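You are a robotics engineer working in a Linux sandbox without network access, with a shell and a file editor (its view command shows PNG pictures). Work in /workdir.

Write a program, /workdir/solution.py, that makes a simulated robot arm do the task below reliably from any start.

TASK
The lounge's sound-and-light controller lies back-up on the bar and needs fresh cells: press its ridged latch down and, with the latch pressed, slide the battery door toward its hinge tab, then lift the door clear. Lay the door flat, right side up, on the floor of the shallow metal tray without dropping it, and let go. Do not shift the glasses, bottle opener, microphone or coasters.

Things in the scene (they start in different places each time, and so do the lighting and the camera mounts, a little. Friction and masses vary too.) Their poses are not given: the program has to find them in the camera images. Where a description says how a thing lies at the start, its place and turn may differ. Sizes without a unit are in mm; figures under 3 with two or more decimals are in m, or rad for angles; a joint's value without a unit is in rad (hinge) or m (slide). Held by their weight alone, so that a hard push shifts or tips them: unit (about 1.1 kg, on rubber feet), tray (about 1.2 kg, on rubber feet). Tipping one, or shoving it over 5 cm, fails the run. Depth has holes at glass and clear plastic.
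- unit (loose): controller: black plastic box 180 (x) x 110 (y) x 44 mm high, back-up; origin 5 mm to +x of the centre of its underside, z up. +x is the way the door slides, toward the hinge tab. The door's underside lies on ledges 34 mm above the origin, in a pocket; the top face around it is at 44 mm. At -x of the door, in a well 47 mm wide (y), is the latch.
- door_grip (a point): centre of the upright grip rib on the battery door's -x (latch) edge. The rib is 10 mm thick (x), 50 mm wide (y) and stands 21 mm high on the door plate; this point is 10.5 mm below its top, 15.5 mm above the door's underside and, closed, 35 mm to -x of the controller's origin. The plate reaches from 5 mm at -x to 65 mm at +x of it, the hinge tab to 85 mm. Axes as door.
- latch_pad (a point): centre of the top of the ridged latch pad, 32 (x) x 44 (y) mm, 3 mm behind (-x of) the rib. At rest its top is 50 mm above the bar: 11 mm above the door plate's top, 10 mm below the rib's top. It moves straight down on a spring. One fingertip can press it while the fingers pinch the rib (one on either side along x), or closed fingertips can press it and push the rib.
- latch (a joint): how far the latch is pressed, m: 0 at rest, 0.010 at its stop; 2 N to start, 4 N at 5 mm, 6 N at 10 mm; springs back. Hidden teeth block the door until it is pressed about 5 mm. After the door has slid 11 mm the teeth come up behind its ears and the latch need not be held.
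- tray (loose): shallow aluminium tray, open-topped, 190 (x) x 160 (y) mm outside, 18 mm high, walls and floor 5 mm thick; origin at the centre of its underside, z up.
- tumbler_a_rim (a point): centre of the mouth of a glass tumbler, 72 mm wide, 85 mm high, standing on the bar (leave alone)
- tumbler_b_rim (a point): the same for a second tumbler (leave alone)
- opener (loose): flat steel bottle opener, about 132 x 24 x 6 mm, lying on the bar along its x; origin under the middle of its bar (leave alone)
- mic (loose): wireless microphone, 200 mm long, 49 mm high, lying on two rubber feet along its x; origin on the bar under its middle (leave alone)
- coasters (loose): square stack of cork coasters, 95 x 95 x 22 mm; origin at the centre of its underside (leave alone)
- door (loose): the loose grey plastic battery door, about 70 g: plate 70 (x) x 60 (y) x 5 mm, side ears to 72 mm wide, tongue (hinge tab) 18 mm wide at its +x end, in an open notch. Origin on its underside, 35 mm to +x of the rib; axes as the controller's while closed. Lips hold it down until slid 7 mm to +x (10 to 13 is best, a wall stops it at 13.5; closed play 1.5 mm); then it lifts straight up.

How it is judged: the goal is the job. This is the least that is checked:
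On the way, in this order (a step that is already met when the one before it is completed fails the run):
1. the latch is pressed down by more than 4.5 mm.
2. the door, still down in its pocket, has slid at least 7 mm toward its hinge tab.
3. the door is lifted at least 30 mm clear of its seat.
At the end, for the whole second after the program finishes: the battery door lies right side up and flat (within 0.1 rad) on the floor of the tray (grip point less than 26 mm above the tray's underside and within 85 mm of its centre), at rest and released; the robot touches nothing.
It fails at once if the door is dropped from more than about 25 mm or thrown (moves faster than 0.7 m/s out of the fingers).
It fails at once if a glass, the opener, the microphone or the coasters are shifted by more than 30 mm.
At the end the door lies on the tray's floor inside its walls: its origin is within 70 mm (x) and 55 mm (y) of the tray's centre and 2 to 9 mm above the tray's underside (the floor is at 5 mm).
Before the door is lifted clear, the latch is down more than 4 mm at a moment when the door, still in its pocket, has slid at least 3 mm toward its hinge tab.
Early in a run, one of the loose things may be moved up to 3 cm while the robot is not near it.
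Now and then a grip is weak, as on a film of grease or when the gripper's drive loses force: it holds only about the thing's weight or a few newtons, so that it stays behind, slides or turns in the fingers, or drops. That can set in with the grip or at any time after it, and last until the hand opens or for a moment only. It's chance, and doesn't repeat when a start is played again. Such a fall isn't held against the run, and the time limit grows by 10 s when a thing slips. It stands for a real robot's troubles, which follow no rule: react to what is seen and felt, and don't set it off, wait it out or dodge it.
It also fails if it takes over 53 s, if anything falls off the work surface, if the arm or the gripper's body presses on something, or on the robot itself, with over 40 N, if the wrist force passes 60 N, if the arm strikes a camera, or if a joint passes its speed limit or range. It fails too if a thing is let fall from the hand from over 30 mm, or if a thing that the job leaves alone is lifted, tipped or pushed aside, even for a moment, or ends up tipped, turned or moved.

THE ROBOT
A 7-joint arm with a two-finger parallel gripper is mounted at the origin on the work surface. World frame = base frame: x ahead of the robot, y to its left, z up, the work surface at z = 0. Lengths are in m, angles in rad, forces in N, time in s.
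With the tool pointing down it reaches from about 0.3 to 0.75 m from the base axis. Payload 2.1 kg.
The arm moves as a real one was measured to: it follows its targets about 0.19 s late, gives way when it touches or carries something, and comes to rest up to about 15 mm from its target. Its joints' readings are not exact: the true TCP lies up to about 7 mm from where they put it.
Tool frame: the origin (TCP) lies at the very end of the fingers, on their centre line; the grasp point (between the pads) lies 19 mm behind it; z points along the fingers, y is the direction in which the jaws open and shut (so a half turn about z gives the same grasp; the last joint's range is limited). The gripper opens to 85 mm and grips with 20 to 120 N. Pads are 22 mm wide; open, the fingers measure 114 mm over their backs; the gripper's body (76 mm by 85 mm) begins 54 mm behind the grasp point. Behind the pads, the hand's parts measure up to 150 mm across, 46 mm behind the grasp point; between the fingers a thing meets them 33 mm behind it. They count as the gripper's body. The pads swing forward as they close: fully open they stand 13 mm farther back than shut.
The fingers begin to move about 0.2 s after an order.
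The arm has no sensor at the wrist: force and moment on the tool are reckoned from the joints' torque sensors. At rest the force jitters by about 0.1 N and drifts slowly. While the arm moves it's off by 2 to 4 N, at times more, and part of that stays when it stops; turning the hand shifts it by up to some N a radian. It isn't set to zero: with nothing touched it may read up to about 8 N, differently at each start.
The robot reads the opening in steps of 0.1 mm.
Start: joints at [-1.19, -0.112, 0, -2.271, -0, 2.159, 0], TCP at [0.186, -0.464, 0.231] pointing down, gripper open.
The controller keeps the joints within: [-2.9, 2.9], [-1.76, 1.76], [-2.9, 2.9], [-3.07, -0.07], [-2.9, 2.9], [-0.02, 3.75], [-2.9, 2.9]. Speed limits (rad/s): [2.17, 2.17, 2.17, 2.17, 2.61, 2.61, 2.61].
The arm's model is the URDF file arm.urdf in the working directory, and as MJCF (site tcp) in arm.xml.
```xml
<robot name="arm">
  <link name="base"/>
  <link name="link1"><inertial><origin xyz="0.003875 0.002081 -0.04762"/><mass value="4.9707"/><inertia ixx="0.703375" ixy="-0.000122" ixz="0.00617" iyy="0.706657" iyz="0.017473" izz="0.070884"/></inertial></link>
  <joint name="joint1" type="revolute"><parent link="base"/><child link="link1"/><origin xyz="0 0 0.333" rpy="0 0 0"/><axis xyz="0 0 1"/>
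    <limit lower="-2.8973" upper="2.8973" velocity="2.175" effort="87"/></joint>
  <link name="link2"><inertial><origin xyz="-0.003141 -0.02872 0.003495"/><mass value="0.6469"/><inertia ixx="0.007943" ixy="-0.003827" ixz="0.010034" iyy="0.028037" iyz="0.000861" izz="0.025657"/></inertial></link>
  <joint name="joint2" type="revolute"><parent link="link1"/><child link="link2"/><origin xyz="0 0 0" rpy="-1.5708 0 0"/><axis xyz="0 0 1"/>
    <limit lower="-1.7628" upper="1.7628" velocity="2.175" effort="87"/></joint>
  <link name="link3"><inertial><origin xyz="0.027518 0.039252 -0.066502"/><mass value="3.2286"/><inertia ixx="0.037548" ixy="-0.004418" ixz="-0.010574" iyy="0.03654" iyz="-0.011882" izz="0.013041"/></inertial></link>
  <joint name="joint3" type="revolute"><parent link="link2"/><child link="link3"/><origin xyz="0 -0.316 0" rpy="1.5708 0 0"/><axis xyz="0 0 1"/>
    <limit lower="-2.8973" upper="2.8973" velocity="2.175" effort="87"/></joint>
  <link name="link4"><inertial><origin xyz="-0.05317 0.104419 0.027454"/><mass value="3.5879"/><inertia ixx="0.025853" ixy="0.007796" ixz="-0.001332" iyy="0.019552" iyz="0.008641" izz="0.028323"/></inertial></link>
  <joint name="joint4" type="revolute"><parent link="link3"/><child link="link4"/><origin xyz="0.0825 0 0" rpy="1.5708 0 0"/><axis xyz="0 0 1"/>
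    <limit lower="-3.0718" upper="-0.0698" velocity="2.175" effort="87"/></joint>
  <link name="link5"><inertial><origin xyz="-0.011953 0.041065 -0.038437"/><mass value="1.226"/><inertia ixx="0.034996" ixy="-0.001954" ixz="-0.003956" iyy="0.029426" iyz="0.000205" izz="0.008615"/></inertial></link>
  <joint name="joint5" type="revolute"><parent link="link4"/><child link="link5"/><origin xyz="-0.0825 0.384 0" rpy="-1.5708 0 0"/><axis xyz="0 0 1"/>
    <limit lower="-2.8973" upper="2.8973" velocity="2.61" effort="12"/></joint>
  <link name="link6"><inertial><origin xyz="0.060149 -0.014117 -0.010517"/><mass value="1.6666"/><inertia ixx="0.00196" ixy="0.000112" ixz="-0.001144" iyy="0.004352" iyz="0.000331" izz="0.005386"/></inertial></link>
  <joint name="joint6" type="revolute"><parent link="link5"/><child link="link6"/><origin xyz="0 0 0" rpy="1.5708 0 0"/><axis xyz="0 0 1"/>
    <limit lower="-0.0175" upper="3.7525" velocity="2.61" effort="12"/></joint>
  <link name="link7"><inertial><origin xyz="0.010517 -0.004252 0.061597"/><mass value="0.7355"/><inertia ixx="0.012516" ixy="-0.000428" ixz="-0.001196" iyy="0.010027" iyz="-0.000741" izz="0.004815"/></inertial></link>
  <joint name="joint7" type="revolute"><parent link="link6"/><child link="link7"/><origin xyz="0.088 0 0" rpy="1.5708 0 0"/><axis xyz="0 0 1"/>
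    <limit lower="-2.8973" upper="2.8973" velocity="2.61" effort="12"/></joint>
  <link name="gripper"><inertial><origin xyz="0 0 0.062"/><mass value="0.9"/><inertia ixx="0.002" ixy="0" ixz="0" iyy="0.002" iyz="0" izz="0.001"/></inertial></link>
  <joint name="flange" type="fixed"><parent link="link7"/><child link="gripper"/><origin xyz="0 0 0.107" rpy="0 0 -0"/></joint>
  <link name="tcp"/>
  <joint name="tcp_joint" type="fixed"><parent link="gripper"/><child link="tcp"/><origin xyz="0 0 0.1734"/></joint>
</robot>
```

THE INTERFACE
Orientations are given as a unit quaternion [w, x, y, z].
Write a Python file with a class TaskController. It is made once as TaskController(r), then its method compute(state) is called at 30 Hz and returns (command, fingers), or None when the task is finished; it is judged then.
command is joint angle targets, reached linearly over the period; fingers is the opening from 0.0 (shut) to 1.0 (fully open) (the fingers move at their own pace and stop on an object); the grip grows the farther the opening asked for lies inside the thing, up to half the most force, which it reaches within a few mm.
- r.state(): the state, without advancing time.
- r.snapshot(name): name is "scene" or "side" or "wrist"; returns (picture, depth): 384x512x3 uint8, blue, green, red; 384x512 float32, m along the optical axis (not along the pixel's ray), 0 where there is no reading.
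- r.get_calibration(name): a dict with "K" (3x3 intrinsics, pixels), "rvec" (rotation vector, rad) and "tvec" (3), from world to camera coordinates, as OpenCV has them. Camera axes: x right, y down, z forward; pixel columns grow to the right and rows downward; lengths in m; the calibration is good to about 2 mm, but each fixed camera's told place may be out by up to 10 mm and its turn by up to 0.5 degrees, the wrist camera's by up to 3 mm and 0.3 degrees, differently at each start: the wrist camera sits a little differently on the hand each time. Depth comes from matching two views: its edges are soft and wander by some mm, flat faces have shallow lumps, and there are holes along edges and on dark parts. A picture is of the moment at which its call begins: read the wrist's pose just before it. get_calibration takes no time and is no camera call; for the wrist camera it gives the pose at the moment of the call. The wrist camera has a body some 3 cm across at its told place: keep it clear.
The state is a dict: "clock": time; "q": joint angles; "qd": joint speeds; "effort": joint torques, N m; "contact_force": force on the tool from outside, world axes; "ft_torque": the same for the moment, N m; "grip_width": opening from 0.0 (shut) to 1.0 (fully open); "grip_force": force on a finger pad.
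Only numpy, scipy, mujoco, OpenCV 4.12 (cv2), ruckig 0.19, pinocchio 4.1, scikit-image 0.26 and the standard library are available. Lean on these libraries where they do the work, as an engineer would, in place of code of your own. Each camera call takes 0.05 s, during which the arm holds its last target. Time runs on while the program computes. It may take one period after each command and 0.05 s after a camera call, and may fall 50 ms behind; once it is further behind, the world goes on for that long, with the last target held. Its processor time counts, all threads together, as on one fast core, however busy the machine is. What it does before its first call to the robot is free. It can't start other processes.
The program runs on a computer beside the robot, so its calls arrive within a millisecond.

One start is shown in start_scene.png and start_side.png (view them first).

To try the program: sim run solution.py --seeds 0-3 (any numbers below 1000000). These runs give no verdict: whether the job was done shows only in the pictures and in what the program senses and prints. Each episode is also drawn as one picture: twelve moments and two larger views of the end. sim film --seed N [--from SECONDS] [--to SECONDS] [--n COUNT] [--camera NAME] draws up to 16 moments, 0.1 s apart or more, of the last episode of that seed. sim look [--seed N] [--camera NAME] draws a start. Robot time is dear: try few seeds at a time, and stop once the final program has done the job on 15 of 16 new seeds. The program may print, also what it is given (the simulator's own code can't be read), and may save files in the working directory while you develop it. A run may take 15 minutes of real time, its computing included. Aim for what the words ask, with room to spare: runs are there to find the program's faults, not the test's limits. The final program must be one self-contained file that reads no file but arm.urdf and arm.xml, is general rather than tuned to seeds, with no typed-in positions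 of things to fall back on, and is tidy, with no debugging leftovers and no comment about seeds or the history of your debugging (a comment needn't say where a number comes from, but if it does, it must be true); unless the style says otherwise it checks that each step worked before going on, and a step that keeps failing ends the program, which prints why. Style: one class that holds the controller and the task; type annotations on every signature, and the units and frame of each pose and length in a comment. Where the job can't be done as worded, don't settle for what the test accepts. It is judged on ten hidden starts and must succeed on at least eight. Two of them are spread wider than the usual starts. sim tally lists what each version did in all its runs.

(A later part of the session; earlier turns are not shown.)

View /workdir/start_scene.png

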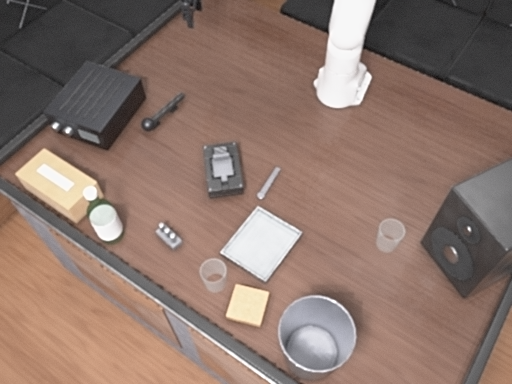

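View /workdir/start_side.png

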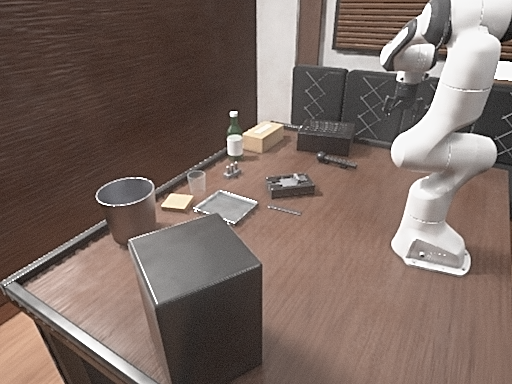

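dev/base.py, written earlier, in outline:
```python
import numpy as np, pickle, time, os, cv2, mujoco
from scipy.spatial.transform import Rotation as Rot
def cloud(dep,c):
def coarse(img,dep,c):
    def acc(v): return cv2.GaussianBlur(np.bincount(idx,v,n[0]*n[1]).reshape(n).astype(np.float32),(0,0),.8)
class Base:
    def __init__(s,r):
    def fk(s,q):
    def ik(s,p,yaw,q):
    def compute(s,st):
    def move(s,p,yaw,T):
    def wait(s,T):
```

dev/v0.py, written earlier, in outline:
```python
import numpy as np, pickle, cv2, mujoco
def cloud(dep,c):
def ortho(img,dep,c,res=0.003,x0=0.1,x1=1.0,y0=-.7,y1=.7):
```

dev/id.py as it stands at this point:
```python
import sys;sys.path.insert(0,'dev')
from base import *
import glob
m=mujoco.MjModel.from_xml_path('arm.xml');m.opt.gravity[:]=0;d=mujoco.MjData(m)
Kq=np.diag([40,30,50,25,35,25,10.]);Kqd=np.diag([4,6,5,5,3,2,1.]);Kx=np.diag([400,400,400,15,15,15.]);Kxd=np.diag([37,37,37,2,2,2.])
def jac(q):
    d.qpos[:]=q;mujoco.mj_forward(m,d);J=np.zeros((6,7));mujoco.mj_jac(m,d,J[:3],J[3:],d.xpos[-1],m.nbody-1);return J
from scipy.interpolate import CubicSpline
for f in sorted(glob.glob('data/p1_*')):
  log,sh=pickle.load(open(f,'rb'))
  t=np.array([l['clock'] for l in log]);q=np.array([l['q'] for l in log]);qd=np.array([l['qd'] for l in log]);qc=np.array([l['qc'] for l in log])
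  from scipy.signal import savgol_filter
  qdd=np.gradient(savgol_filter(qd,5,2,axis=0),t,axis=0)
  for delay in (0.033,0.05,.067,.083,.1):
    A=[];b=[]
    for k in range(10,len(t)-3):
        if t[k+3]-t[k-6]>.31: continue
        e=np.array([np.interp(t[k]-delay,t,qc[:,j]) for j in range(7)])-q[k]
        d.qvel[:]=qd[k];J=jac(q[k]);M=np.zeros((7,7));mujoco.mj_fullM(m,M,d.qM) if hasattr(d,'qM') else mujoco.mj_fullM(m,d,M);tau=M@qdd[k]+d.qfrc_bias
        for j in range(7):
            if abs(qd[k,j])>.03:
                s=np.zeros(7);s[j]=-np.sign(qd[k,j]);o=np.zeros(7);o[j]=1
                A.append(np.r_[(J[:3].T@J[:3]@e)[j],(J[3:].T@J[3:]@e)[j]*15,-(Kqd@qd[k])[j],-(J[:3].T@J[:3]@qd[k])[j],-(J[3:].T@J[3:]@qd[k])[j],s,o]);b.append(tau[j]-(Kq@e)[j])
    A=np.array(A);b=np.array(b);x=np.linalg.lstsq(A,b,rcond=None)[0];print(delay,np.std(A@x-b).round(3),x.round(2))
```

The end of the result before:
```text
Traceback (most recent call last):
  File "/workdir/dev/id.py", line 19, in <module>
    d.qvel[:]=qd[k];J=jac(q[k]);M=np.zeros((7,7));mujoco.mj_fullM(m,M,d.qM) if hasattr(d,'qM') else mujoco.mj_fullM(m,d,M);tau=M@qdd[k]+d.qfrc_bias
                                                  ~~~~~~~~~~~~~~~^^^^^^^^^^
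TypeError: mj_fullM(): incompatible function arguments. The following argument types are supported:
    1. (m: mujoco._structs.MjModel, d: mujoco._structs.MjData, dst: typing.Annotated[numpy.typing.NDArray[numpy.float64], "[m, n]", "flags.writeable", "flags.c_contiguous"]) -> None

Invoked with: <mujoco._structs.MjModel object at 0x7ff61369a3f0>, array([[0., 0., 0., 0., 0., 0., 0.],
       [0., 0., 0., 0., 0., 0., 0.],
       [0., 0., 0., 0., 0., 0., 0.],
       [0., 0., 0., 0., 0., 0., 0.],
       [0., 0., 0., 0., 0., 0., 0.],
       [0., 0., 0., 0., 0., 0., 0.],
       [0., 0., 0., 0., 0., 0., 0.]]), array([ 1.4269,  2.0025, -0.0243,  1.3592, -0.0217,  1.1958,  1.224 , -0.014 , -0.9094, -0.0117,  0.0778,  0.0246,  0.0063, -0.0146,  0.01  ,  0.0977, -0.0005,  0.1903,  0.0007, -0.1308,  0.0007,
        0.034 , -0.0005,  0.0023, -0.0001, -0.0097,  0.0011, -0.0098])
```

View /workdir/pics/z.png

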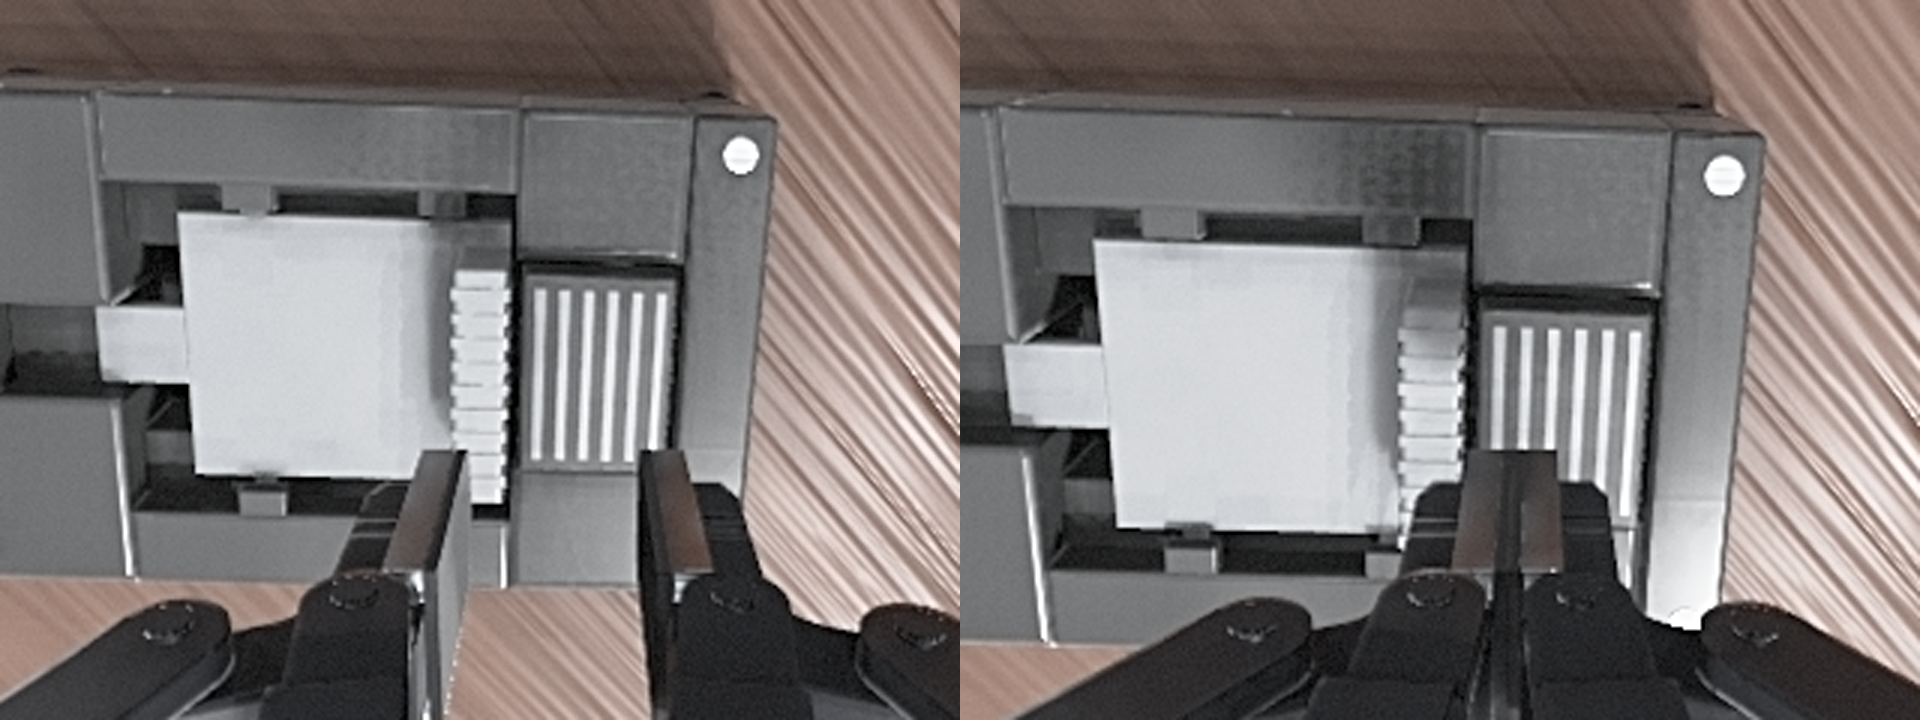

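```bash
cd /workdir; sed -i "s/mujoco.mj_fullM(m,M,d.qM) if hasattr(d,'qM') else //" dev/id.py; python dev/id.py
```

```text
0.033 0.389 [165.37   0.2    1.52  26.34   1.1    1.11   0.27  -0.78   0.15   0.     0.8    0.14  -0.05   0.02   0.54   0.17   0.     0.04  -0.1 ]
0.05 0.315 [215.98   0.36   1.44  30.83   1.39   1.07   0.42  -0.54   0.26  -0.     0.78   0.18  -0.07   0.03   0.47   0.21  -0.     0.06  -0.09]
0.067 0.235 [281.23   0.57   1.36  35.87   1.71   1.01   0.6   -0.33   0.38  -0.     0.77   0.23  -0.1    0.04   0.43   0.27   0.     0.09  -0.09]
0.083 0.168 [349.51   0.78   1.28  39.62   1.93   0.95   0.78  -0.18   0.5    0.     0.75   0.28  -0.12   0.05   0.4    0.33   0.     0.11  -0.07]
0.1 0.138 [439.05   1.05   1.2   43.37   2.11   0.87   1.01  -0.07   0.65  -0.     0.73   0.35  -0.16   0.05   0.41   0.42   0.     0.15  -0.06]
0.033 0.451 [167.87   0.02   1.49  26.88   0.78   1.13   0.21  -0.96   0.2   -0.     0.8    0.08  -0.06  -0.05   0.58   0.13   0.     0.07  -0.13]
0.05 0.362 [218.28   0.2    1.42  31.2    1.14   1.07   0.37  -0.67   0.28   0.     0.78   0.13  -0.09  -0.04   0.5    0.18   0.     0.08  -0.12]
0.067 0.266 [283.27   0.44   1.35  36.02   1.52   1.01   0.57  -0.42   0.38   0.     0.76   0.19  -0.13  -0.04   0.43   0.26   0.     0.1   -0.1 ]
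0.083 0.185 [350.59   0.68   1.28  39.43   1.8    0.94   0.78  -0.21   0.48  -0.     0.74   0.25  -0.18  -0.04   0.39   0.34  -0.     0.12  -0.09]
0.1 0.151 [438.29   0.98   1.21  42.73   2.02   0.86   1.03  -0.06   0.61  -0.     0.71   0.33  -0.24  -0.05   0.38   0.44  -0.     0.14  -0.06]
0.033 0.392 [181.25   0.61   1.47  29.63   1.52   0.74   0.25  -0.65   0.27  -0.     0.89   0.33  -0.36  -0.21   1.05   0.17   0.     0.14  -0.08]
0.05 0.32 [225.96   0.66   1.4   32.91   1.46   0.76   0.41  -0.43   0.36   0.     0.85   0.32  -0.28  -0.17   0.9    0.22   0.     0.13  -0.06]
0.067 0.241 [283.71   0.71   1.33  36.72   1.38   0.78   0.62  -0.24   0.47   0.     0.79   0.31  -0.17  -0.13   0.77   0.27   0.     0.11  -0.05]
0.083 0.171 [343.74   0.77   1.26  39.32   1.33   0.81   0.82  -0.07   0.58   0.     0.74   0.3   -0.06  -0.11   0.68   0.32  -0.     0.1   -0.04]
0.1 0.118 [425.11   0.85   1.18  42.14   1.28   0.84   1.09   0.07   0.73   0.     0.69   0.3    0.09  -0.08   0.62   0.39   0.     0.09  -0.03]
```

```bash
cd /workdir; cat > dev/v2.py <<'E'
import sys;sys.path.insert(0,'dev')
from base import *
from v0 import hm
import glob
b=Base(None);a=[];zz=[]
for k in range(6):
    d=pickle.load(open(f'data/p0_{k}.pkl','rb'));(i,de),c=d['wrist'];p,R=b.fk(d['st']['q'])
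    P=(cloud(de,c)-p)@R
    a.append(cv2.resize(i[240:330,90:410],None,fx=3,fy=3,interpolation=cv2.INTER_CUBIC))
    o=[]
    for s in(-1,1):
        m=(de>0)&(P[...,1]*s>.03)&(P[...,1]*s<.05)&(P[...,2]<-.02)&(P[...,2]>-.045)&(abs(P[...,0])<.007)
        o+=[m.sum(),np.median(P[m][:,1])*1000]
    m=(de>0)&(P[...,2]<-.03)&(abs(P[...,1])<.02);o+=list(np.median(P[m],0)*1000)
    print(np.array(o))
cv2.imwrite('pics/z.png',np.hstack([np.vstack(a[:3]),np.vstack(a[3:])]))
ims=[]
for f in sorted(glob.glob('data/p1_*')):
    log,sh=pickle.load(open(f,'rb'));i,de,c,st=sh['lo'];p,R=b.fk(st['q']);P=(cloud(de,c)-p)@R*1000
    print(f)
    for v in range(236,300,6):print(v,P[v,243].round(1),P[v,232].round(1))
E
python dev/v2.py
```

View /workdir/pics/z.png

```text
[808.     -40.904  847.      44.9736  -7.6331   0.1528 -79.1819]
[1081.      -43.3297 1289.       42.5878   -6.6365    0.0864  -78.2878]
[ 824.      -43.8948 1253.       42.087    -7.025    -0.8896  -78.8844]
[657.     -42.8147 963.      42.6469  -9.3662   0.0096 -80.7377]
[690.     -43.3574 887.      41.9372 -11.3784   0.3845 -81.1223]
[779.     -42.3534 878.      42.287  -10.3851  -0.4123 -80.3787]
data/p1_485_100.pkl
236 [ 8.7  0.8 34.3] [ -71.2   -3.4 -143. ]
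242 [-7.4 -0.2 -7.7] [-6.6  4.7 -6. ]
248 [ -7.3  -0.3 -13.2] [ -7.    4.3 -12.6]
254 [ -6.9  -0.4 -17.8] [ -7.2   4.  -18.5]
260 [ -7.2  -0.5 -23.5] [ -7.4   3.8 -23.7]
266 [ -6.7  -0.6 -27.1] [ -6.9   3.6 -27.5]
272 [ -7.2  -0.7 -32.6] [ -6.6   3.4 -31.5]
278 [ -6.6  -0.7 -35.5] [ -6.7   3.1 -35.8]
284 [ -5.6  -0.8 -37.8] [ -7.4   2.9 -40.8]
290 [ -3.2  -0.8 -37.8] [ -8.4   2.6 -45.9]
296 [ -0.7  -0.8 -37.7] [ -7.    2.6 -47.1]
data/p1_510_170.pkl
236 [18.6  1.3 56.4] [ 4.4  6.4 24.9]
242 [-6.6 -0.1 -5.9] [-7.2  4.6 -7.1]
248 [ -7.7  -0.3 -14. ] [ -6.9   4.4 -12.4]
254 [ -7.2  -0.4 -18.4] [ -7.3   4.  -18.7]
260 [ -7.1  -0.5 -23.2] [ -7.2   3.8 -23.4]
266 [ -7.   -0.6 -27.7] [ -6.9   3.6 -27.6]
272 [ -7.1  -0.7 -32.3] [ -7.4   3.3 -32.8]
278 [ -7.   -0.8 -36.2] [ -6.9   3.1 -36. ]
284 [ -6.5  -0.8 -39.3] [ -7.5   2.9 -40.8]
290 [ -71.2   -3.4 -143. ] [ -8.7   2.6 -46.4]
296 [ -1.4  -0.8 -38.7] [ -8.2   2.5 -48.9]
data/p1_515_-279.pkl
236 [13.3  1.  44.5] [12.7  7.5 43.2]
242 [-7.9 -0.2 -8.6] [-8.   4.5 -8.8]
248 [ -8.2  -0.3 -15.1] [ -8.    4.2 -14.6]
254 [ -8.2  -0.4 -20.3] [ -7.7   4.  -19.4]
260 [ -8.   -0.5 -24.8] [ -7.8   3.7 -24.6]
266 [ -7.4  -0.6 -28.4] [ -7.6   3.5 -28.9]
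272 [ -7.3  -0.7 -32.6] [ -8.6   3.2 -34.8]
278 [ -7.5  -0.8 -37. ] [ -7.9   3.  -37.7]
284 [ -8.4  -0.9 -42.4] [ -5.9   3.  -38.2]
290 [ -9.3  -1.  -47.3] [ -4.    3.  -39.1]
296 [ -9.   -1.1 -50.1] [ -1.5   3.1 -39. ]
```

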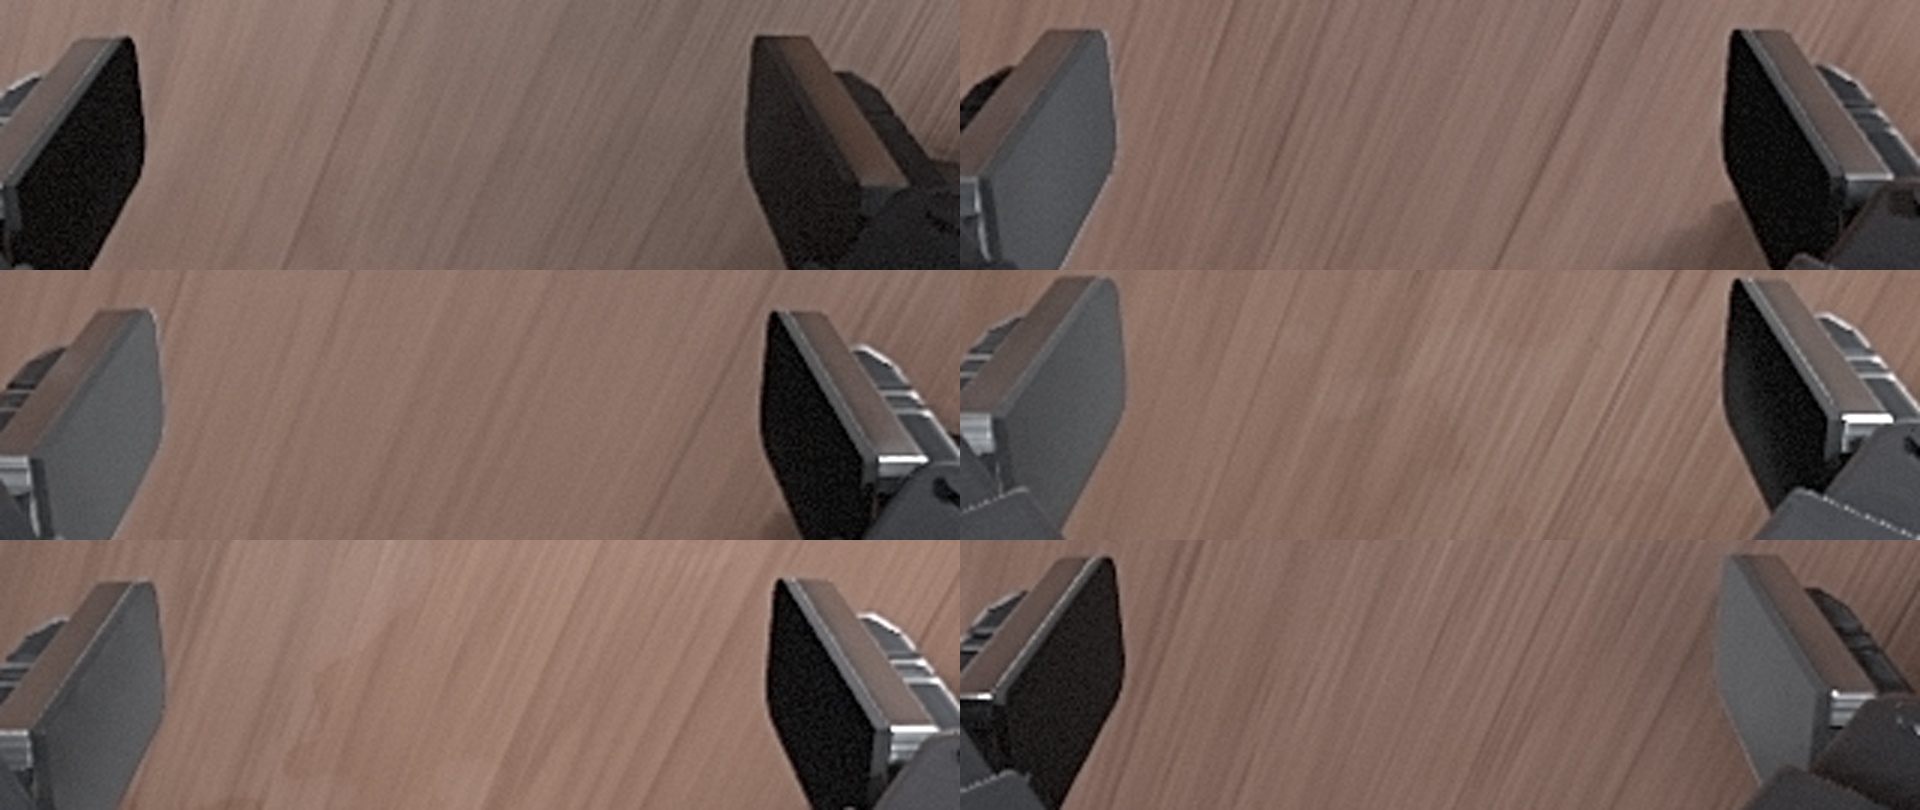

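```bash
cd /workdir; cat > dev/plant.py <<'E'
import sys;sys.path.insert(0,'dev')
from base import *
import glob
Kq=np.array([40,30,50,25,35,25,10.]);Kqd=np.array([4,6,5,5,3,2,1.]);Kx=np.array([400,400,400,15,15,15.]);Kxd=np.array([37,37,37,2,2,2.])
class Plant:
    def __init__(s,q0,fr,delay=.067,ks=1,ds=1,off=np.zeros(7),xml=None):
        s.m=mujoco.MjModel.from_xml_string(xml or open('arm.xml').read());m=s.m;m.opt.gravity[:]=0;m.opt.timestep=1/480;m.opt.integrator=3
        m.dof_frictionloss[:7]=fr;m.dof_solimp[:7,:2]=.9999;m.dof_solref[:7]=[.005,1];m.dof_damping[:7]=Kqd*ds
        s.d=mujoco.MjData(m);s.d.qpos[:7]=q0;mujoco.mj_forward(m,s.d);s.T=[-1,0];s.Q=[q0.copy(),q0.copy()];s.delay=delay;s.ks=ks;s.ds=ds;s.off=off;s.J=np.zeros((6,m.nv));s.b=m.body('gripper').id
    def step(s,qc,dt=DT):
        m,d=s.m,s.d;s.T.append(d.time+dt);s.Q.append(np.array(qc));n=int(round(dt*480));T=np.array(s.T[-8:]);Q=np.array(s.Q[-8:])
        ts=d.time+np.arange(n)/480-s.delay;tg=np.array([np.interp(ts,T,Q[:,j]) for j in range(7)]).T
        mujoco.mj_jac(m,d,s.J[:3],s.J[3:],d.xpos[s.b],s.b);J=s.J[:,:7];K=np.diag(Kq)+J.T@(Kx[:,None]*J)*s.ks;D=J.T@(Kxd[:,None]*J)*s.ds
        for i in range(n):
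            d.qfrc_applied[:7]=K@(tg[i]-d.qpos[:7])-D@d.qvel[:7]+s.off;mujoco.mj_step(m,d)
def replay(log,x):
    P=Plant(log[0]['q'],abs(x[:7]),x[7],x[8],x[9],x[10:17]);o=[]
    for a,b in zip(log[:-1],log[1:]):
        dt=b['clock']-P.d.time
        if dt>DT*1.3: P.step(P.Q[-1],dt-DT)
        P.step(a['qc']);o.append(P.d.qpos[:7]-b['q'])
    return np.array(o)
def fit(f):
    from scipy.optimize import least_squares
    log=pickle.load(open(f,'rb'))[0][:int(sys.argv[2])];x0=np.r_[.85,1.05,.7,.7,.7,.72,.35,.067,1,1,np.zeros(7)]
    r=least_squares(lambda z:np.r_[replay(log,x0+z-1).ravel(),(z-1)*.01],np.ones(17),diff_step=.004,max_nfev=10)
    print(f,(x0+r.x-1).round(3),np.std(r.fun))
if __name__=='__main__':
    from multiprocessing import Pool
    Pool(4).map(fit,sorted(glob.glob(sys.argv[1])))
E
time OMP_NUM_THREADS=1 python dev/plant.py 'data/p1_*' 1000
```

```text
data/p1_515_-279.pkl [ 0.808  1.225  0.523  0.736  0.7    0.754  0.41   0.072  1.289  1.253  0.173 -0.097  0.544  0.474  0.01   0.066 -0.059] 0.0011018732720293487
data/p1_510_170.pkl [ 0.764  1.13   0.532  0.671  0.7    0.803  0.423  0.075  1.415  1.292 -0.527 -0.066 -0.155  0.569 -0.001  0.111 -0.057] 0.0011819551369771496
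data/p1_485_100.pkl [ 0.852  1.185  0.498  0.737  0.7    0.809  0.417  0.076  1.379  1.242 -0.356  0.026 -0.024  0.569 -0.011  0.151 -0.054] 0.001212811415147042

real	0m16.250s
user	0m40.647s
sys	0m0.168s
```

```bash
cd /workdir; cat > dev/trk.py <<'E'
from plant import *
from collections import deque
FR=np.array([.8,1.18,.52,.71,.65,.78,.41])
class T(Base):
    def __init__(s,par):
        super().__init__(None);s.par=par;s.s=np.zeros(7);s.I=np.zeros(7);s.h=None;s.m.opt.gravity[:]=0
    def ctl(s,st):
        ki,lam,w,kf,kp,dead=s.par
        q=st['q'];s.p,s.R=s.fk(q)
        if s.h is None:
            s.qc=q.copy();s.qc[2]=0;s.pc=s.p.copy();s.yaw=np.arctan2(s.R[1,0],s.R[0,0]);s.g=s.task();s.qc=s.ik(s.pc,s.yaw,s.qc);s.h=deque([s.qc]*5,5);s.hp=deque([s.pc]*5,5)
        next(s.g);s.qc=s.ik(s.pc,s.yaw,s.qc);s.h.append(s.qc);s.hp.append(s.pc.copy());h=s.h
        v=(h[-1]-h[-3])/2/DT;a=(h[-1]-2*h[-2]+h[-3])/DT**2;e=h[0]-q
        s.fk(q);J=np.zeros((6,7));mujoco.mj_jac(s.m,s.d,J[:3],J[3:],s.d.xpos[-1],s.m.nbody-1);mujoco.mj_crb(s.m,s.d);mujoco.mj_makeM(s.m,s.d)
        K=np.diag(Kq)+1.35*J.T@(Kx[:,None]*J);D=1.25*(np.diag(Kqd)+J.T@(Kxd[:,None]*J));Ma=np.zeros(7);mujoco.mj_mulM(s.m,s.d,Ma,a)
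        ed=e-np.clip(e,-dead,dead)
        s.s=np.clip(s.s+(v+lam*ed)*DT/w,-1,1)
        s.I+=ki*np.clip(ed,-.005,.005)*DT
        return h[-2]+s.I+kp*e+np.linalg.solve(K,D@v+Ma+kf*FR*s.s)
    def task(s):
        u=s.u;yaw=s.y;Z=np.array([0,0,1.]);ex=np.array([np.cos(yaw),np.sin(yaw),0])
        s.tag='big';yield from s.move(u+Z*.16,yaw,2.2);s.tag='w1';yield from s.wait(.5)
        s.tag='down';yield from s.move(u-ex*.05+Z*.07,yaw,1.2);s.tag='w2';yield from s.wait(.5)
        s.tag='d2';yield from s.move(u-ex*.048+Z*.04,yaw,1.2);s.tag='w3';yield from s.wait(.4)
        s.tag='sl';yield from s.move(s.pc+ex*.02,yaw,1.5);s.tag='w4';yield from s.wait(.4)
        s.tag='up';yield from s.move(s.pc+Z*.04,yaw,1.2);s.tag='w5';yield from s.wait(2.4)
def run(par):
    R={};rng=np.random.default_rng(0)
    for k in range(8):
        c=T(par);c.u=np.array([rng.uniform(.4,.62),rng.uniform(-.3,.3),0]);c.y=rng.uniform(-1,1)
        P=Plant(np.array([-1.19,-.112,0,-2.271,0,2.159,0]),FR*rng.uniform(.8,1.2,7),.075,1.35,1.25,rng.normal(size=7)*[.35,.3,.35,.2,.05,.05,.02]+[0,0,0,.5,0,.1,-.05])
        try:
            while 1:
                P.step(c.ctl({'q':P.d.qpos.copy()}));R.setdefault(c.tag,{}).setdefault(k,[]).append(np.linalg.norm(c.p-c.hp[0])*1000)
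        except StopIteration: pass
    return ' '.join(f"{t}:{np.mean([max(v) if t[0]!='w' else v[-1] for v in r.values()]):.1f}/{max([max(v) if t[0]!='w' else v[-1] for v in r.values()]):.1f}" for t,r in R.items())
if __name__=='__main__':
    from multiprocessing import Pool
    import itertools
    ps=list(itertools.product([1.5,3],[.5,2],[.001,.003],[.9],[0,.5,1],[0.0003]))
    for p,r in zip(ps,Pool(4).map(run,ps)):print(p,r)
E
time OMP_NUM_THREADS=1 python dev/trk.py
```

```text
(1.5, 0.5, 0.001, 0.9, 0, 0.0003) big:4.9/8.4 w1:2.9/5.3 down:2.8/5.1 w2:0.9/1.1 d2:1.1/1.6 w3:0.5/0.9 sl:0.8/1.3 w4:0.3/0.6 up:1.5/2.5 w5:0.4/0.6
(1.5, 0.5, 0.001, 0.9, 0.5, 0.0003) big:3.5/6.2 w1:1.5/2.4 down:1.8/2.4 w2:0.6/0.9 d2:1.0/1.6 w3:0.4/0.6 sl:0.8/1.1 w4:0.3/0.4 up:1.4/2.3 w5:0.3/0.5
(1.5, 0.5, 0.001, 0.9, 1, 0.0003) big:2.9/5.0 w1:1.3/2.6 down:1.7/2.6 w2:0.5/1.6 d2:0.9/1.6 w3:0.3/0.6 sl:0.6/0.9 w4:0.2/0.6 up:1.3/2.0 w5:0.4/0.5
(1.5, 0.5, 0.003, 0.9, 0, 0.0003) big:4.8/8.3 w1:2.8/5.0 down:3.0/5.0 w2:1.0/1.4 d2:1.6/2.2 w3:0.8/1.3 sl:1.2/1.8 w4:0.5/0.7 up:2.2/2.9 w5:0.4/0.7
(1.5, 0.5, 0.003, 0.9, 0.5, 0.0003) big:3.5/6.1 w1:1.5/2.4 down:2.2/3.1 w2:0.6/0.8 d2:1.4/2.1 w3:0.6/1.0 sl:1.0/1.6 w4:0.4/0.7 up:2.1/2.7 w5:0.3/0.7
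(1.5, 0.5, 0.003, 0.9, 1, 0.0003) big:3.0/5.0 w1:1.2/2.5 down:2.1/2.8 w2:0.6/1.6 d2:1.2/1.7 w3:0.4/0.6 sl:1.0/1.5 w4:0.4/0.7 up:2.1/2.5 w5:0.6/0.9
(1.5, 2, 0.001, 0.9, 0, 0.0003) big:4.9/8.9 w1:1.8/3.4 down:2.0/3.1 w2:0.9/1.1 d2:1.0/1.4 w3:0.4/0.6 sl:0.8/1.2 w4:0.3/0.4 up:1.5/2.4 w5:0.4/0.8
(1.5, 2, 0.001, 0.9, 0.5, 0.0003) big:3.6/6.6 w1:1.3/2.5 down:1.6/2.3 w2:0.6/1.0 d2:0.8/1.0 w3:0.3/0.6 sl:0.6/1.0 w4:0.3/0.4 up:1.4/2.3 w5:0.4/0.8
(1.5, 2, 0.001, 0.9, 1, 0.0003) big:2.9/5.3 w1:1.0/1.5 down:1.5/2.0 w2:0.6/1.3 d2:0.9/1.2 w3:0.3/0.5 sl:0.5/0.8 w4:0.2/0.3 up:1.3/2.0 w5:0.3/0.6
(1.5, 2, 0.003, 0.9, 0, 0.0003) big:4.9/8.5 w1:2.7/4.7 down:2.7/4.3 w2:0.9/1.1 d2:1.2/1.8 w3:0.6/1.0 sl:1.0/1.6 w4:0.4/1.0 up:2.2/2.8 w5:0.4/0.9
(1.5, 2, 0.003, 0.9, 0.5, 0.0003) big:3.6/6.3 w1:1.5/2.5 down:2.1/2.6 w2:0.6/1.0 d2:1.1/1.7 w3:0.5/0.9 sl:0.8/0.9 w4:0.3/0.6 up:2.1/2.7 w5:0.3/0.7
(1.5, 2, 0.003, 0.9, 1, 0.0003) big:3.0/5.1 w1:1.3/3.0 down:2.2/2.9 w2:0.5/1.4 d2:1.1/1.5 w3:0.5/0.6 sl:0.7/1.0 w4:0.4/0.6 up:2.0/2.5 w5:0.4/0.6
(3, 0.5, 0.001, 0.9, 0, 0.0003) big:4.7/9.8 w1:2.1/4.8 down:2.3/3.9 w2:1.1/1.3 d2:1.8/2.2 w3:1.1/1.9 sl:1.7/2.3 w4:0.5/0.7 up:1.6/2.0 w5:0.9/1.3
(3, 0.5, 0.001, 0.9, 0.5, 0.0003) big:3.1/5.5 w1:1.4/3.3 down:1.8/3.1 w2:0.7/0.8 d2:1.0/1.3 w3:0.5/1.2 sl:1.0/2.0 w4:0.2/0.4 up:1.4/2.1 w5:0.3/0.3
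(3, 0.5, 0.001, 0.9, 1, 0.0003) big:2.6/4.2 w1:1.2/2.2 down:1.7/2.6 w2:0.6/1.3 d2:1.0/1.5 w3:0.4/0.9 sl:0.7/0.9 w4:0.2/0.4 up:1.3/2.0 w5:0.4/0.7
(3, 0.5, 0.003, 0.9, 0, 0.0003) big:4.7/9.0 w1:2.7/7.9 down:3.6/7.6 w2:1.2/1.4 d2:1.9/2.2 w3:2.0/2.4 sl:2.3/2.6 w4:0.6/1.2 up:2.3/2.8 w5:0.6/0.7
(3, 0.5, 0.003, 0.9, 0.5, 0.0003) big:3.2/5.1 w1:1.5/3.8 down:2.3/3.6 w2:0.8/1.0 d2:1.4/1.9 w3:1.0/1.2 sl:1.4/1.9 w4:0.3/1.0 up:2.1/2.6 w5:0.4/0.7
(3, 0.5, 0.003, 0.9, 1, 0.0003) big:2.8/4.3 w1:1.5/2.6 down:2.3/3.3 w2:0.8/1.5 d2:1.3/1.5 w3:0.9/1.0 sl:1.5/2.0 w4:0.4/0.9 up:2.1/2.4 w5:0.7/0.9
(3, 2, 0.001, 0.9, 0, 0.0003) big:4.8/9.8 w1:1.2/2.2 down:1.6/2.0 w2:1.0/1.6 d2:1.2/1.8 w3:0.5/0.6 sl:1.0/2.0 w4:0.2/0.2 up:1.6/2.4 w5:0.3/0.4
(3, 2, 0.001, 0.9, 0.5, 0.0003) big:3.2/5.7 w1:1.0/1.3 down:1.4/1.8 w2:0.6/0.7 d2:0.9/1.1 w3:0.3/0.5 sl:0.6/0.9 w4:0.2/0.2 up:1.3/2.0 w5:0.3/0.5
(3, 2, 0.001, 0.9, 1, 0.0003) big:2.7/4.5 w1:0.9/1.7 down:1.4/2.2 w2:0.6/0.9 d2:0.9/1.4 w3:0.4/0.5 sl:0.6/0.9 w4:0.2/0.3 up:1.3/2.0 w5:0.4/0.7
(3, 2, 0.003, 0.9, 0, 0.0003) big:4.8/10.2 w1:1.5/2.6 down:2.3/3.5 w2:1.1/1.2 d2:1.7/1.9 w3:1.0/1.7 sl:1.5/2.5 w4:0.4/0.8 up:2.1/2.7 w5:0.6/1.0
(3, 2, 0.003, 0.9, 0.5, 0.0003) big:3.3/5.8 w1:1.2/2.7 down:2.0/2.8 w2:0.7/0.8 d2:1.1/1.3 w3:0.8/1.3 sl:0.9/1.3 w4:0.3/0.7 up:2.1/2.6 w5:0.3/0.6
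(3, 2, 0.003, 0.9, 1, 0.0003) big:2.8/4.4 w1:1.2/2.0 down:2.0/2.4 w2:0.7/1.6 d2:1.1/1.5 w3:0.7/0.9 sl:1.0/1.6 w4:0.3/0.6 up:2.1/2.4 w5:0.3/0.5

real	0m8.255s
user	0m31.401s
sys	0m0.090s
```

```bash
cd /workdir; cat > solution.py <<'E'
"""Unlatch the controller's battery door, lift it out and lay it in the tray.

The shut fingertips press the latch and, keeping it down, push the rib until the door has slid
free. The hand then makes a quarter turn, pinches the rib and carries the door to the tray. The
scene camera gives rough places; every contact is aimed and checked with the wrist camera.

Units are m, rad, N and s. "World" is the base frame as the joint readings give it. A frame is a
4x4 transform from a thing's axes to world. A hand pose is [x, y, z, tilt_x, tilt_y, yaw] in world:
the TCP's place, the lean of the tool from straight down (a rotation vector) and the unwrapped
heading of the tool's x axis.
"""
from collections import deque
from typing import Any, Callable, Generator, NamedTuple, Optional, Sequence

import cv2
import mujoco
import numpy as np
from ruckig import InputParameter, Ruckig, Synchronization, Trajectory
from scipy.spatial.transform import Rotation

Array = np.ndarray
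Step = Generator[None, None, Any]  # yields once per control period
BoxSum = Callable[[float, float, float, float], Array]  # (x0, x1, y0, y1), m, in a thing's axes
# A camera view: points (N x 3, m) in the bar frame, whose z = 0 is the bar as seen in this view;
# the redness of each point; and the bar frame itself.
View = NamedTuple("View", [("points", Array), ("redness", Array), ("bar", Array)])

PERIOD = 1 / 30  # s
TIME_LIMIT = 53.0  # s
SLIP_ALLOWANCE = 10.0  # s, added to the limit once the door has slipped
ATTEMPTS = 3

# The arm's own servo, fitted to logged motion: joint and flange springs and dampers, dry friction.
JOINT_STIFFNESS = np.array([40, 30, 50, 25, 35, 25, 10.0])  # N m/rad
JOINT_DAMPING = np.array([5, 7.5, 6.2, 6.2, 3.7, 2.5, 1.2])  # N m s/rad
FLANGE_STIFFNESS = np.array([540, 540, 540, 20, 20, 20.0])  # N/m, N m/rad
FLANGE_DAMPING = np.array([46, 46, 46, 2.5, 2.5, 2.5])  # N s/m, N m s/rad
JOINT_FRICTION = np.array([0.8, 1.18, 0.52, 0.71, 0.65, 0.78, 0.41])  # N m
MOVING_JOINTS = [0, 1, 3, 4, 5, 6]  # the third joint is kept at zero
WRIST_RANGE = 2.6  # rad, the part of the last joint's range that is used

# TCP speeds, m/s
TRAVEL, CARRY, APPROACH, FEEL = 0.45, 0.30, 0.06, 0.015

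# Gripper, m
FULL_OPENING = 0.085
RIB_OPENING = 0.023  # passes the rib and fits between the rib and the latch
PAD_HALF_WIDTH = 0.011  # along the tool's x
PAD_EDGE_SEEN = -0.0075  # tool x at which depth shows the shut pads' near edge, on average

# Controller, m, in the unit frame: origin under the centre of the box, x toward the hinge tab
UNIT_HALF = (0.090, 0.055)
UNIT_TOP = 0.044
SEAT_Z = 0.034
CLOSED_RIB_X = -0.030
LATCH_TOP, LATCH_TRAVEL = 0.050, 0.010
SLIDE_GOAL, SLIDE_FREE = 0.012, 0.009

# Door, m, in the door frame: origin on the underside below the rib's centre, x toward the tab
PLATE_TOP, RIB_TOP, RIB_HALF_THICKNESS = 0.005, 0.026, 0.005
PLATE_CORNERS = np.array([[x, y, 0.0] for x in (-0.005, 0.065) for y in (-0.03, 0.03)])
DOOR_OUTLINE = np.vstack([PLATE_CORNERS, [0.085, 0.0, 0.0]])
PINCH_Z = 0.009  # height of the fingertips when they hold the rib

# Tray, m, in the tray frame: origin under its centre, x along its long side
TRAY_HALF = (0.095, 0.080)
TRAY_WALL, TRAY_FLOOR = 0.005, 0.005
RIB_IN_TRAY_X = -0.028  # keeps the door inside the walls and the hand over the tray

GLASS_HEIGHT = 0.085  # m
CARRY_Z = SEAT_Z + 0.040  # m above the bar, least height of the carried door's underside


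class TaskController:
    """The arm's tracking loop, the perception and the task's steps."""

    def __init__(self, r: Any) -> None:
        self.robot = r
        self.model = mujoco.MjModel.from_xml_path("arm.xml")
        self.data = mujoco.MjData(self.model)
        self.planner = Ruckig(6, PERIOD)
        self.steps: Optional[Step] = None
        self.state: dict[str, Any] = {}
        self.tool = np.eye(4)  # frame of the TCP as measured
        self.pose = np.zeros(6)  # hand pose asked for
        self.opening = FULL_OPENING  # m, asked for
        self.push = np.zeros(3)  # N, world, force fed forward at the TCP
        self.references: deque[Array] = deque(maxlen=5)  # rad, the latest joint references
        self.integral = np.zeros(7)  # rad
        self.friction_side = np.zeros(7)  # -1 to 1, the way each joint is being driven
        self.force_zero = np.zeros(3)  # N, world
        self.camera_error = np.zeros(3)  # m, tool frame, of points seen by the wrist camera
        self.obstacles = np.zeros((0, 3))  # m, points of tall things in the scene view's bar frame
        self.deadline = TIME_LIMIT  # s

    def compute(self, state: dict[str, Any]) -> Optional[tuple[Array, float]]:
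        """Advance the task by one period and return the joint targets and the finger opening."""
        self.state = state
        self.tool = self._tool_frame(state["q"])
        if self.steps is None:
            self.pose = np.r_[self.tool[:3, 3], 0.0, 0.0, self._heading(self.tool)]
            self.references.extend([self._inverse(self.pose, state["q"])] * 5)
            self.steps = self._task()
        try:
            next(self.steps)
        except StopIteration:
            return None
        except RuntimeError as reason:
            print(f"Stopped at {state['clock']:.1f} s: {reason}.")
            return None
        return self._track(), self.opening / FULL_OPENING

    # ------------------------------------------------------------------ task

    def _task(self) -> Step:
        """Do whatever the door's present place calls for, until it is seen lying in the tray."""
        unit, tray = self._survey()
        unit, door = yield from self._inspect_unit(unit, self._nearest_yaw(unit, 0.0), 0.20)
        for _ in range(ATTEMPTS + 1):
            if self._is_locked(unit, door):
                unit, door = yield from self._unlock(unit, door)
            if (yield from self._pick(door)):
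                tray, placed = yield from self._deliver(tray)
            else:
                placed = False
            door, view = yield from self._find_door_again()
            seen_tray = self._locate_tray(view, tray)
            if seen_tray is not None and self._lies_in(seen_tray, door):
                print(f"The door lies in the tray after {self.state['clock']:.1f} s.")
                return
            print("The door does not lie flat in the tray yet; going for it again.")
        raise RuntimeError("the door could not be brought to lie in the tray")

    def _survey(self) -> tuple[Array, Array]:
        """Rough frames of the controller and the tray, and the tall things, from the scene camera."""
        calibration = self.robot.get_calibration("scene")
        picture, depth = self.robot.snapshot("scene")
        view = self._level(picture, depth, calibration, stride=1, roughness=0.008)
        height = view.points[:, 2]
        low = np.abs(height - 0.008) < 0.018
        pale = low * np.clip(1.5 - 1.5 * view.redness / np.median(view.redness[low]), 0, 1)
        raised = (height > 0.028) & (height < 0.075)
        workspace = np.array([0.55, 0.0])  # m, world, middle of the arm's reach
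        yaws = np.arange(0, np.pi, np.pi / 36)
        frames = []
        for name, feature, half in (("controller", raised, UNIT_HALF), ("tray", pale, TRAY_HALF)):
            score, frame = self._search(view, [feature], workspace, 0.45, 0.005, yaws,
                                        lambda box: self._block_score(box, half))
            if score < 0.3:
                raise RuntimeError(f"the scene camera does not show the {name}")
            frames.append(frame)

        # Glasses show as wide holes in the depth; place each hole pixel at half a glass's height.
        holes = cv2.morphologyEx((depth == 0).astype(np.uint8), cv2.MORPH_OPEN, np.ones((7, 7)))
        eye, rays = self._rays(calibration, *np.nonzero(holes))
        glass = eye + rays * ((GLASS_HEIGHT / 2 - eye[2]) / rays[:, 2:])
        glass[:, 2] = GLASS_HEIGHT
        self.obstacles = np.vstack([glass, view.points[(height > 0.075) & (height < 0.2)]])
        return frames[0], frames[1]

    def _inspect_unit(self, unit: Array, yaw: float, height: float) -> Step:
        """Frames of the controller and its door, seen with the TCP `height` m above the bar."""
        for attempt in range(ATTEMPTS):
            yield from self._hover(unit[:3, 3], yaw, height + 0.03 * attempt)
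            view = self._look()
            seen, door = self._locate_unit(view, unit), self._locate_door(view, unit[:3, 3])
            if seen is not None and door is not None:
                if seen[:3, 0] @ door[:3, 0] < 0:
                    seen = seen @ self._frame(yaw=np.pi)
                return seen, door
        raise RuntimeError("the wrist camera does not show the controller with its door")

    def _unlock(self, unit: Array, door: Array) -> Step:
        """Press and slide until the door is seen to be free; return the two frames as then seen."""
        for attempt in range(ATTEMPTS):
            yield from self._press_and_slide(unit, door, SLIDE_GOAL + 0.0015 * attempt)
            self.opening = RIB_OPENING
            unit, door = yield from self._inspect_unit(unit, self._nearest_yaw(unit, np.pi / 2), 0.12)
            if not self._is_locked(unit, door):
                return unit, door
            print(f"The door has slid only {1000 * self._slide(unit, door):.1f} mm.")
        raise RuntimeError("the door does not slide free")

    def _press_and_slide(self, unit: Array, door: Array, goal: float) -> Step:
        """Hold the latch down with shut fingertips and push the door to a slide of `goal` m."""
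        slide = float(np.clip(self._slide(unit, door), 0.0, SLIDE_FREE))
        yaw = self._nearest_yaw(unit, 0.0)
        self.opening = 0.0
        yield from self._hover(door[:3, 3], yaw, 0.095)
        view = self._look(calibrate=True)
        close_door = self._locate_door(view, door[:3, 3])
        if close_door is None:
            print("The rib is not seen from close by.")
            return
        # The closed door's frame: placed by the close view, turned as the controller's outline is.
        seat = self._frame(yaw=self._heading(unit))
        seat[:3, :3] = view.bar[:3, :3] @ seat[:3, :3]
        seat[:3, 3] = close_door[:3, 3] - slide * seat[:3, 0]
        along, up = seat[:3, 0], seat[:3, 2]
        touch_x = -RIB_HALF_THICKNESS - PAD_HALF_WIDTH  # m, TCP when the fingers meet the rib
        latch = self._apply(seat, [touch_x - 0.006, 0.0, LATCH_TOP - SEAT_Z])

        yield from self._move(self._hand(latch + 0.022 * up, up, yaw), TRAVEL)
        yield from self._move(self._hand(latch + 0.005 * up, up, yaw), APPROACH)
        yield from self._settle()
        free_integral = self.integral.copy()
        yield from self._move(self._hand(latch - 0.024 * up, up, yaw), FEEL, self._blocked(-up, 14.0))
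        pressed = (latch - self.tool[:3, 3]) @ up
        if abs(pressed - LATCH_TRAVEL) < 0.005:
            # Ease just off the latch's stop, so that only its spring loads the fingertips.
            self._relax(free_integral, -5.5 * up)
            self.pose[:3] += 0.001 * up
            yield from self._wait(0.3)
            end = self._apply(seat, [touch_x + goal, 0.0, 0.0])
            stroke = (end - self.pose[:3]) @ along + 0.015  # m, with slack for the arm's give
            yield from self._move(
                self._shifted(stroke * along), FEEL * 0.8,
                lambda: (self.tool[:3, 3] - end) @ along > 0 or self._force() @ -along > 14.0)
        else:
            print(f"The fingertips stopped {1000 * pressed:.1f} mm below the latch's top.")
        self._relax(free_integral, self.push)
        yield from self._move(self._shifted(-0.003 * along), FEEL)
        self.push = np.zeros(3)
        yield from self._move(self._shifted(0.035 * up - 0.002 * along), APPROACH)

    def _pick(self, door: Array) -> Step:
        """Pinch the rib and lift the door to carrying height; return whether it came along."""
        up = door[:3, 2]
        yaw = self._nearest_yaw(door, np.pi / 2)
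        pinch = self._apply(door, [0.0, 0.0, PINCH_Z])
        self.opening = RIB_OPENING
        yield from self._move(self._hand(pinch + 0.030 * up, up, yaw), TRAVEL)
        yield from self._settle()
        free_integral = self.integral.copy()
        yield from self._move(self._hand(pinch, up, yaw), APPROACH / 2,
                              lambda: self._force() @ up > 9.0)
        yield from self._wait(0.2)
        if (self.tool[:3, 3] - pinch) @ up > 0.005:
            print("The fingers met something on their way down to the rib.")
            self._relax(free_integral, np.zeros(3))
            yield from self._withdraw()
            return False

        self.opening = 0.0
        yield from self._wait(0.7)
        self._relax(free_integral, np.zeros(3))
        if not self._gripping():
            print("The fingers did not close on the rib.")
            yield from self._release()
            return False

        yield from self._move(self._shifted(0.012 * up), APPROACH / 2, lambda: self._force() @ up < -9.0)
        if self._force() @ up < -7.0:
            print("The door is caught.")
            self._relax(free_integral, np.zeros(3))
            yield from self._release()
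            return False
        return True

    def _deliver(self, tray: Array) -> Step:
        """Carry the held door over the tray and lay it down; return the tray's frame."""
        yield from self._wait(0.0)
        return tray, True
E
echo
```

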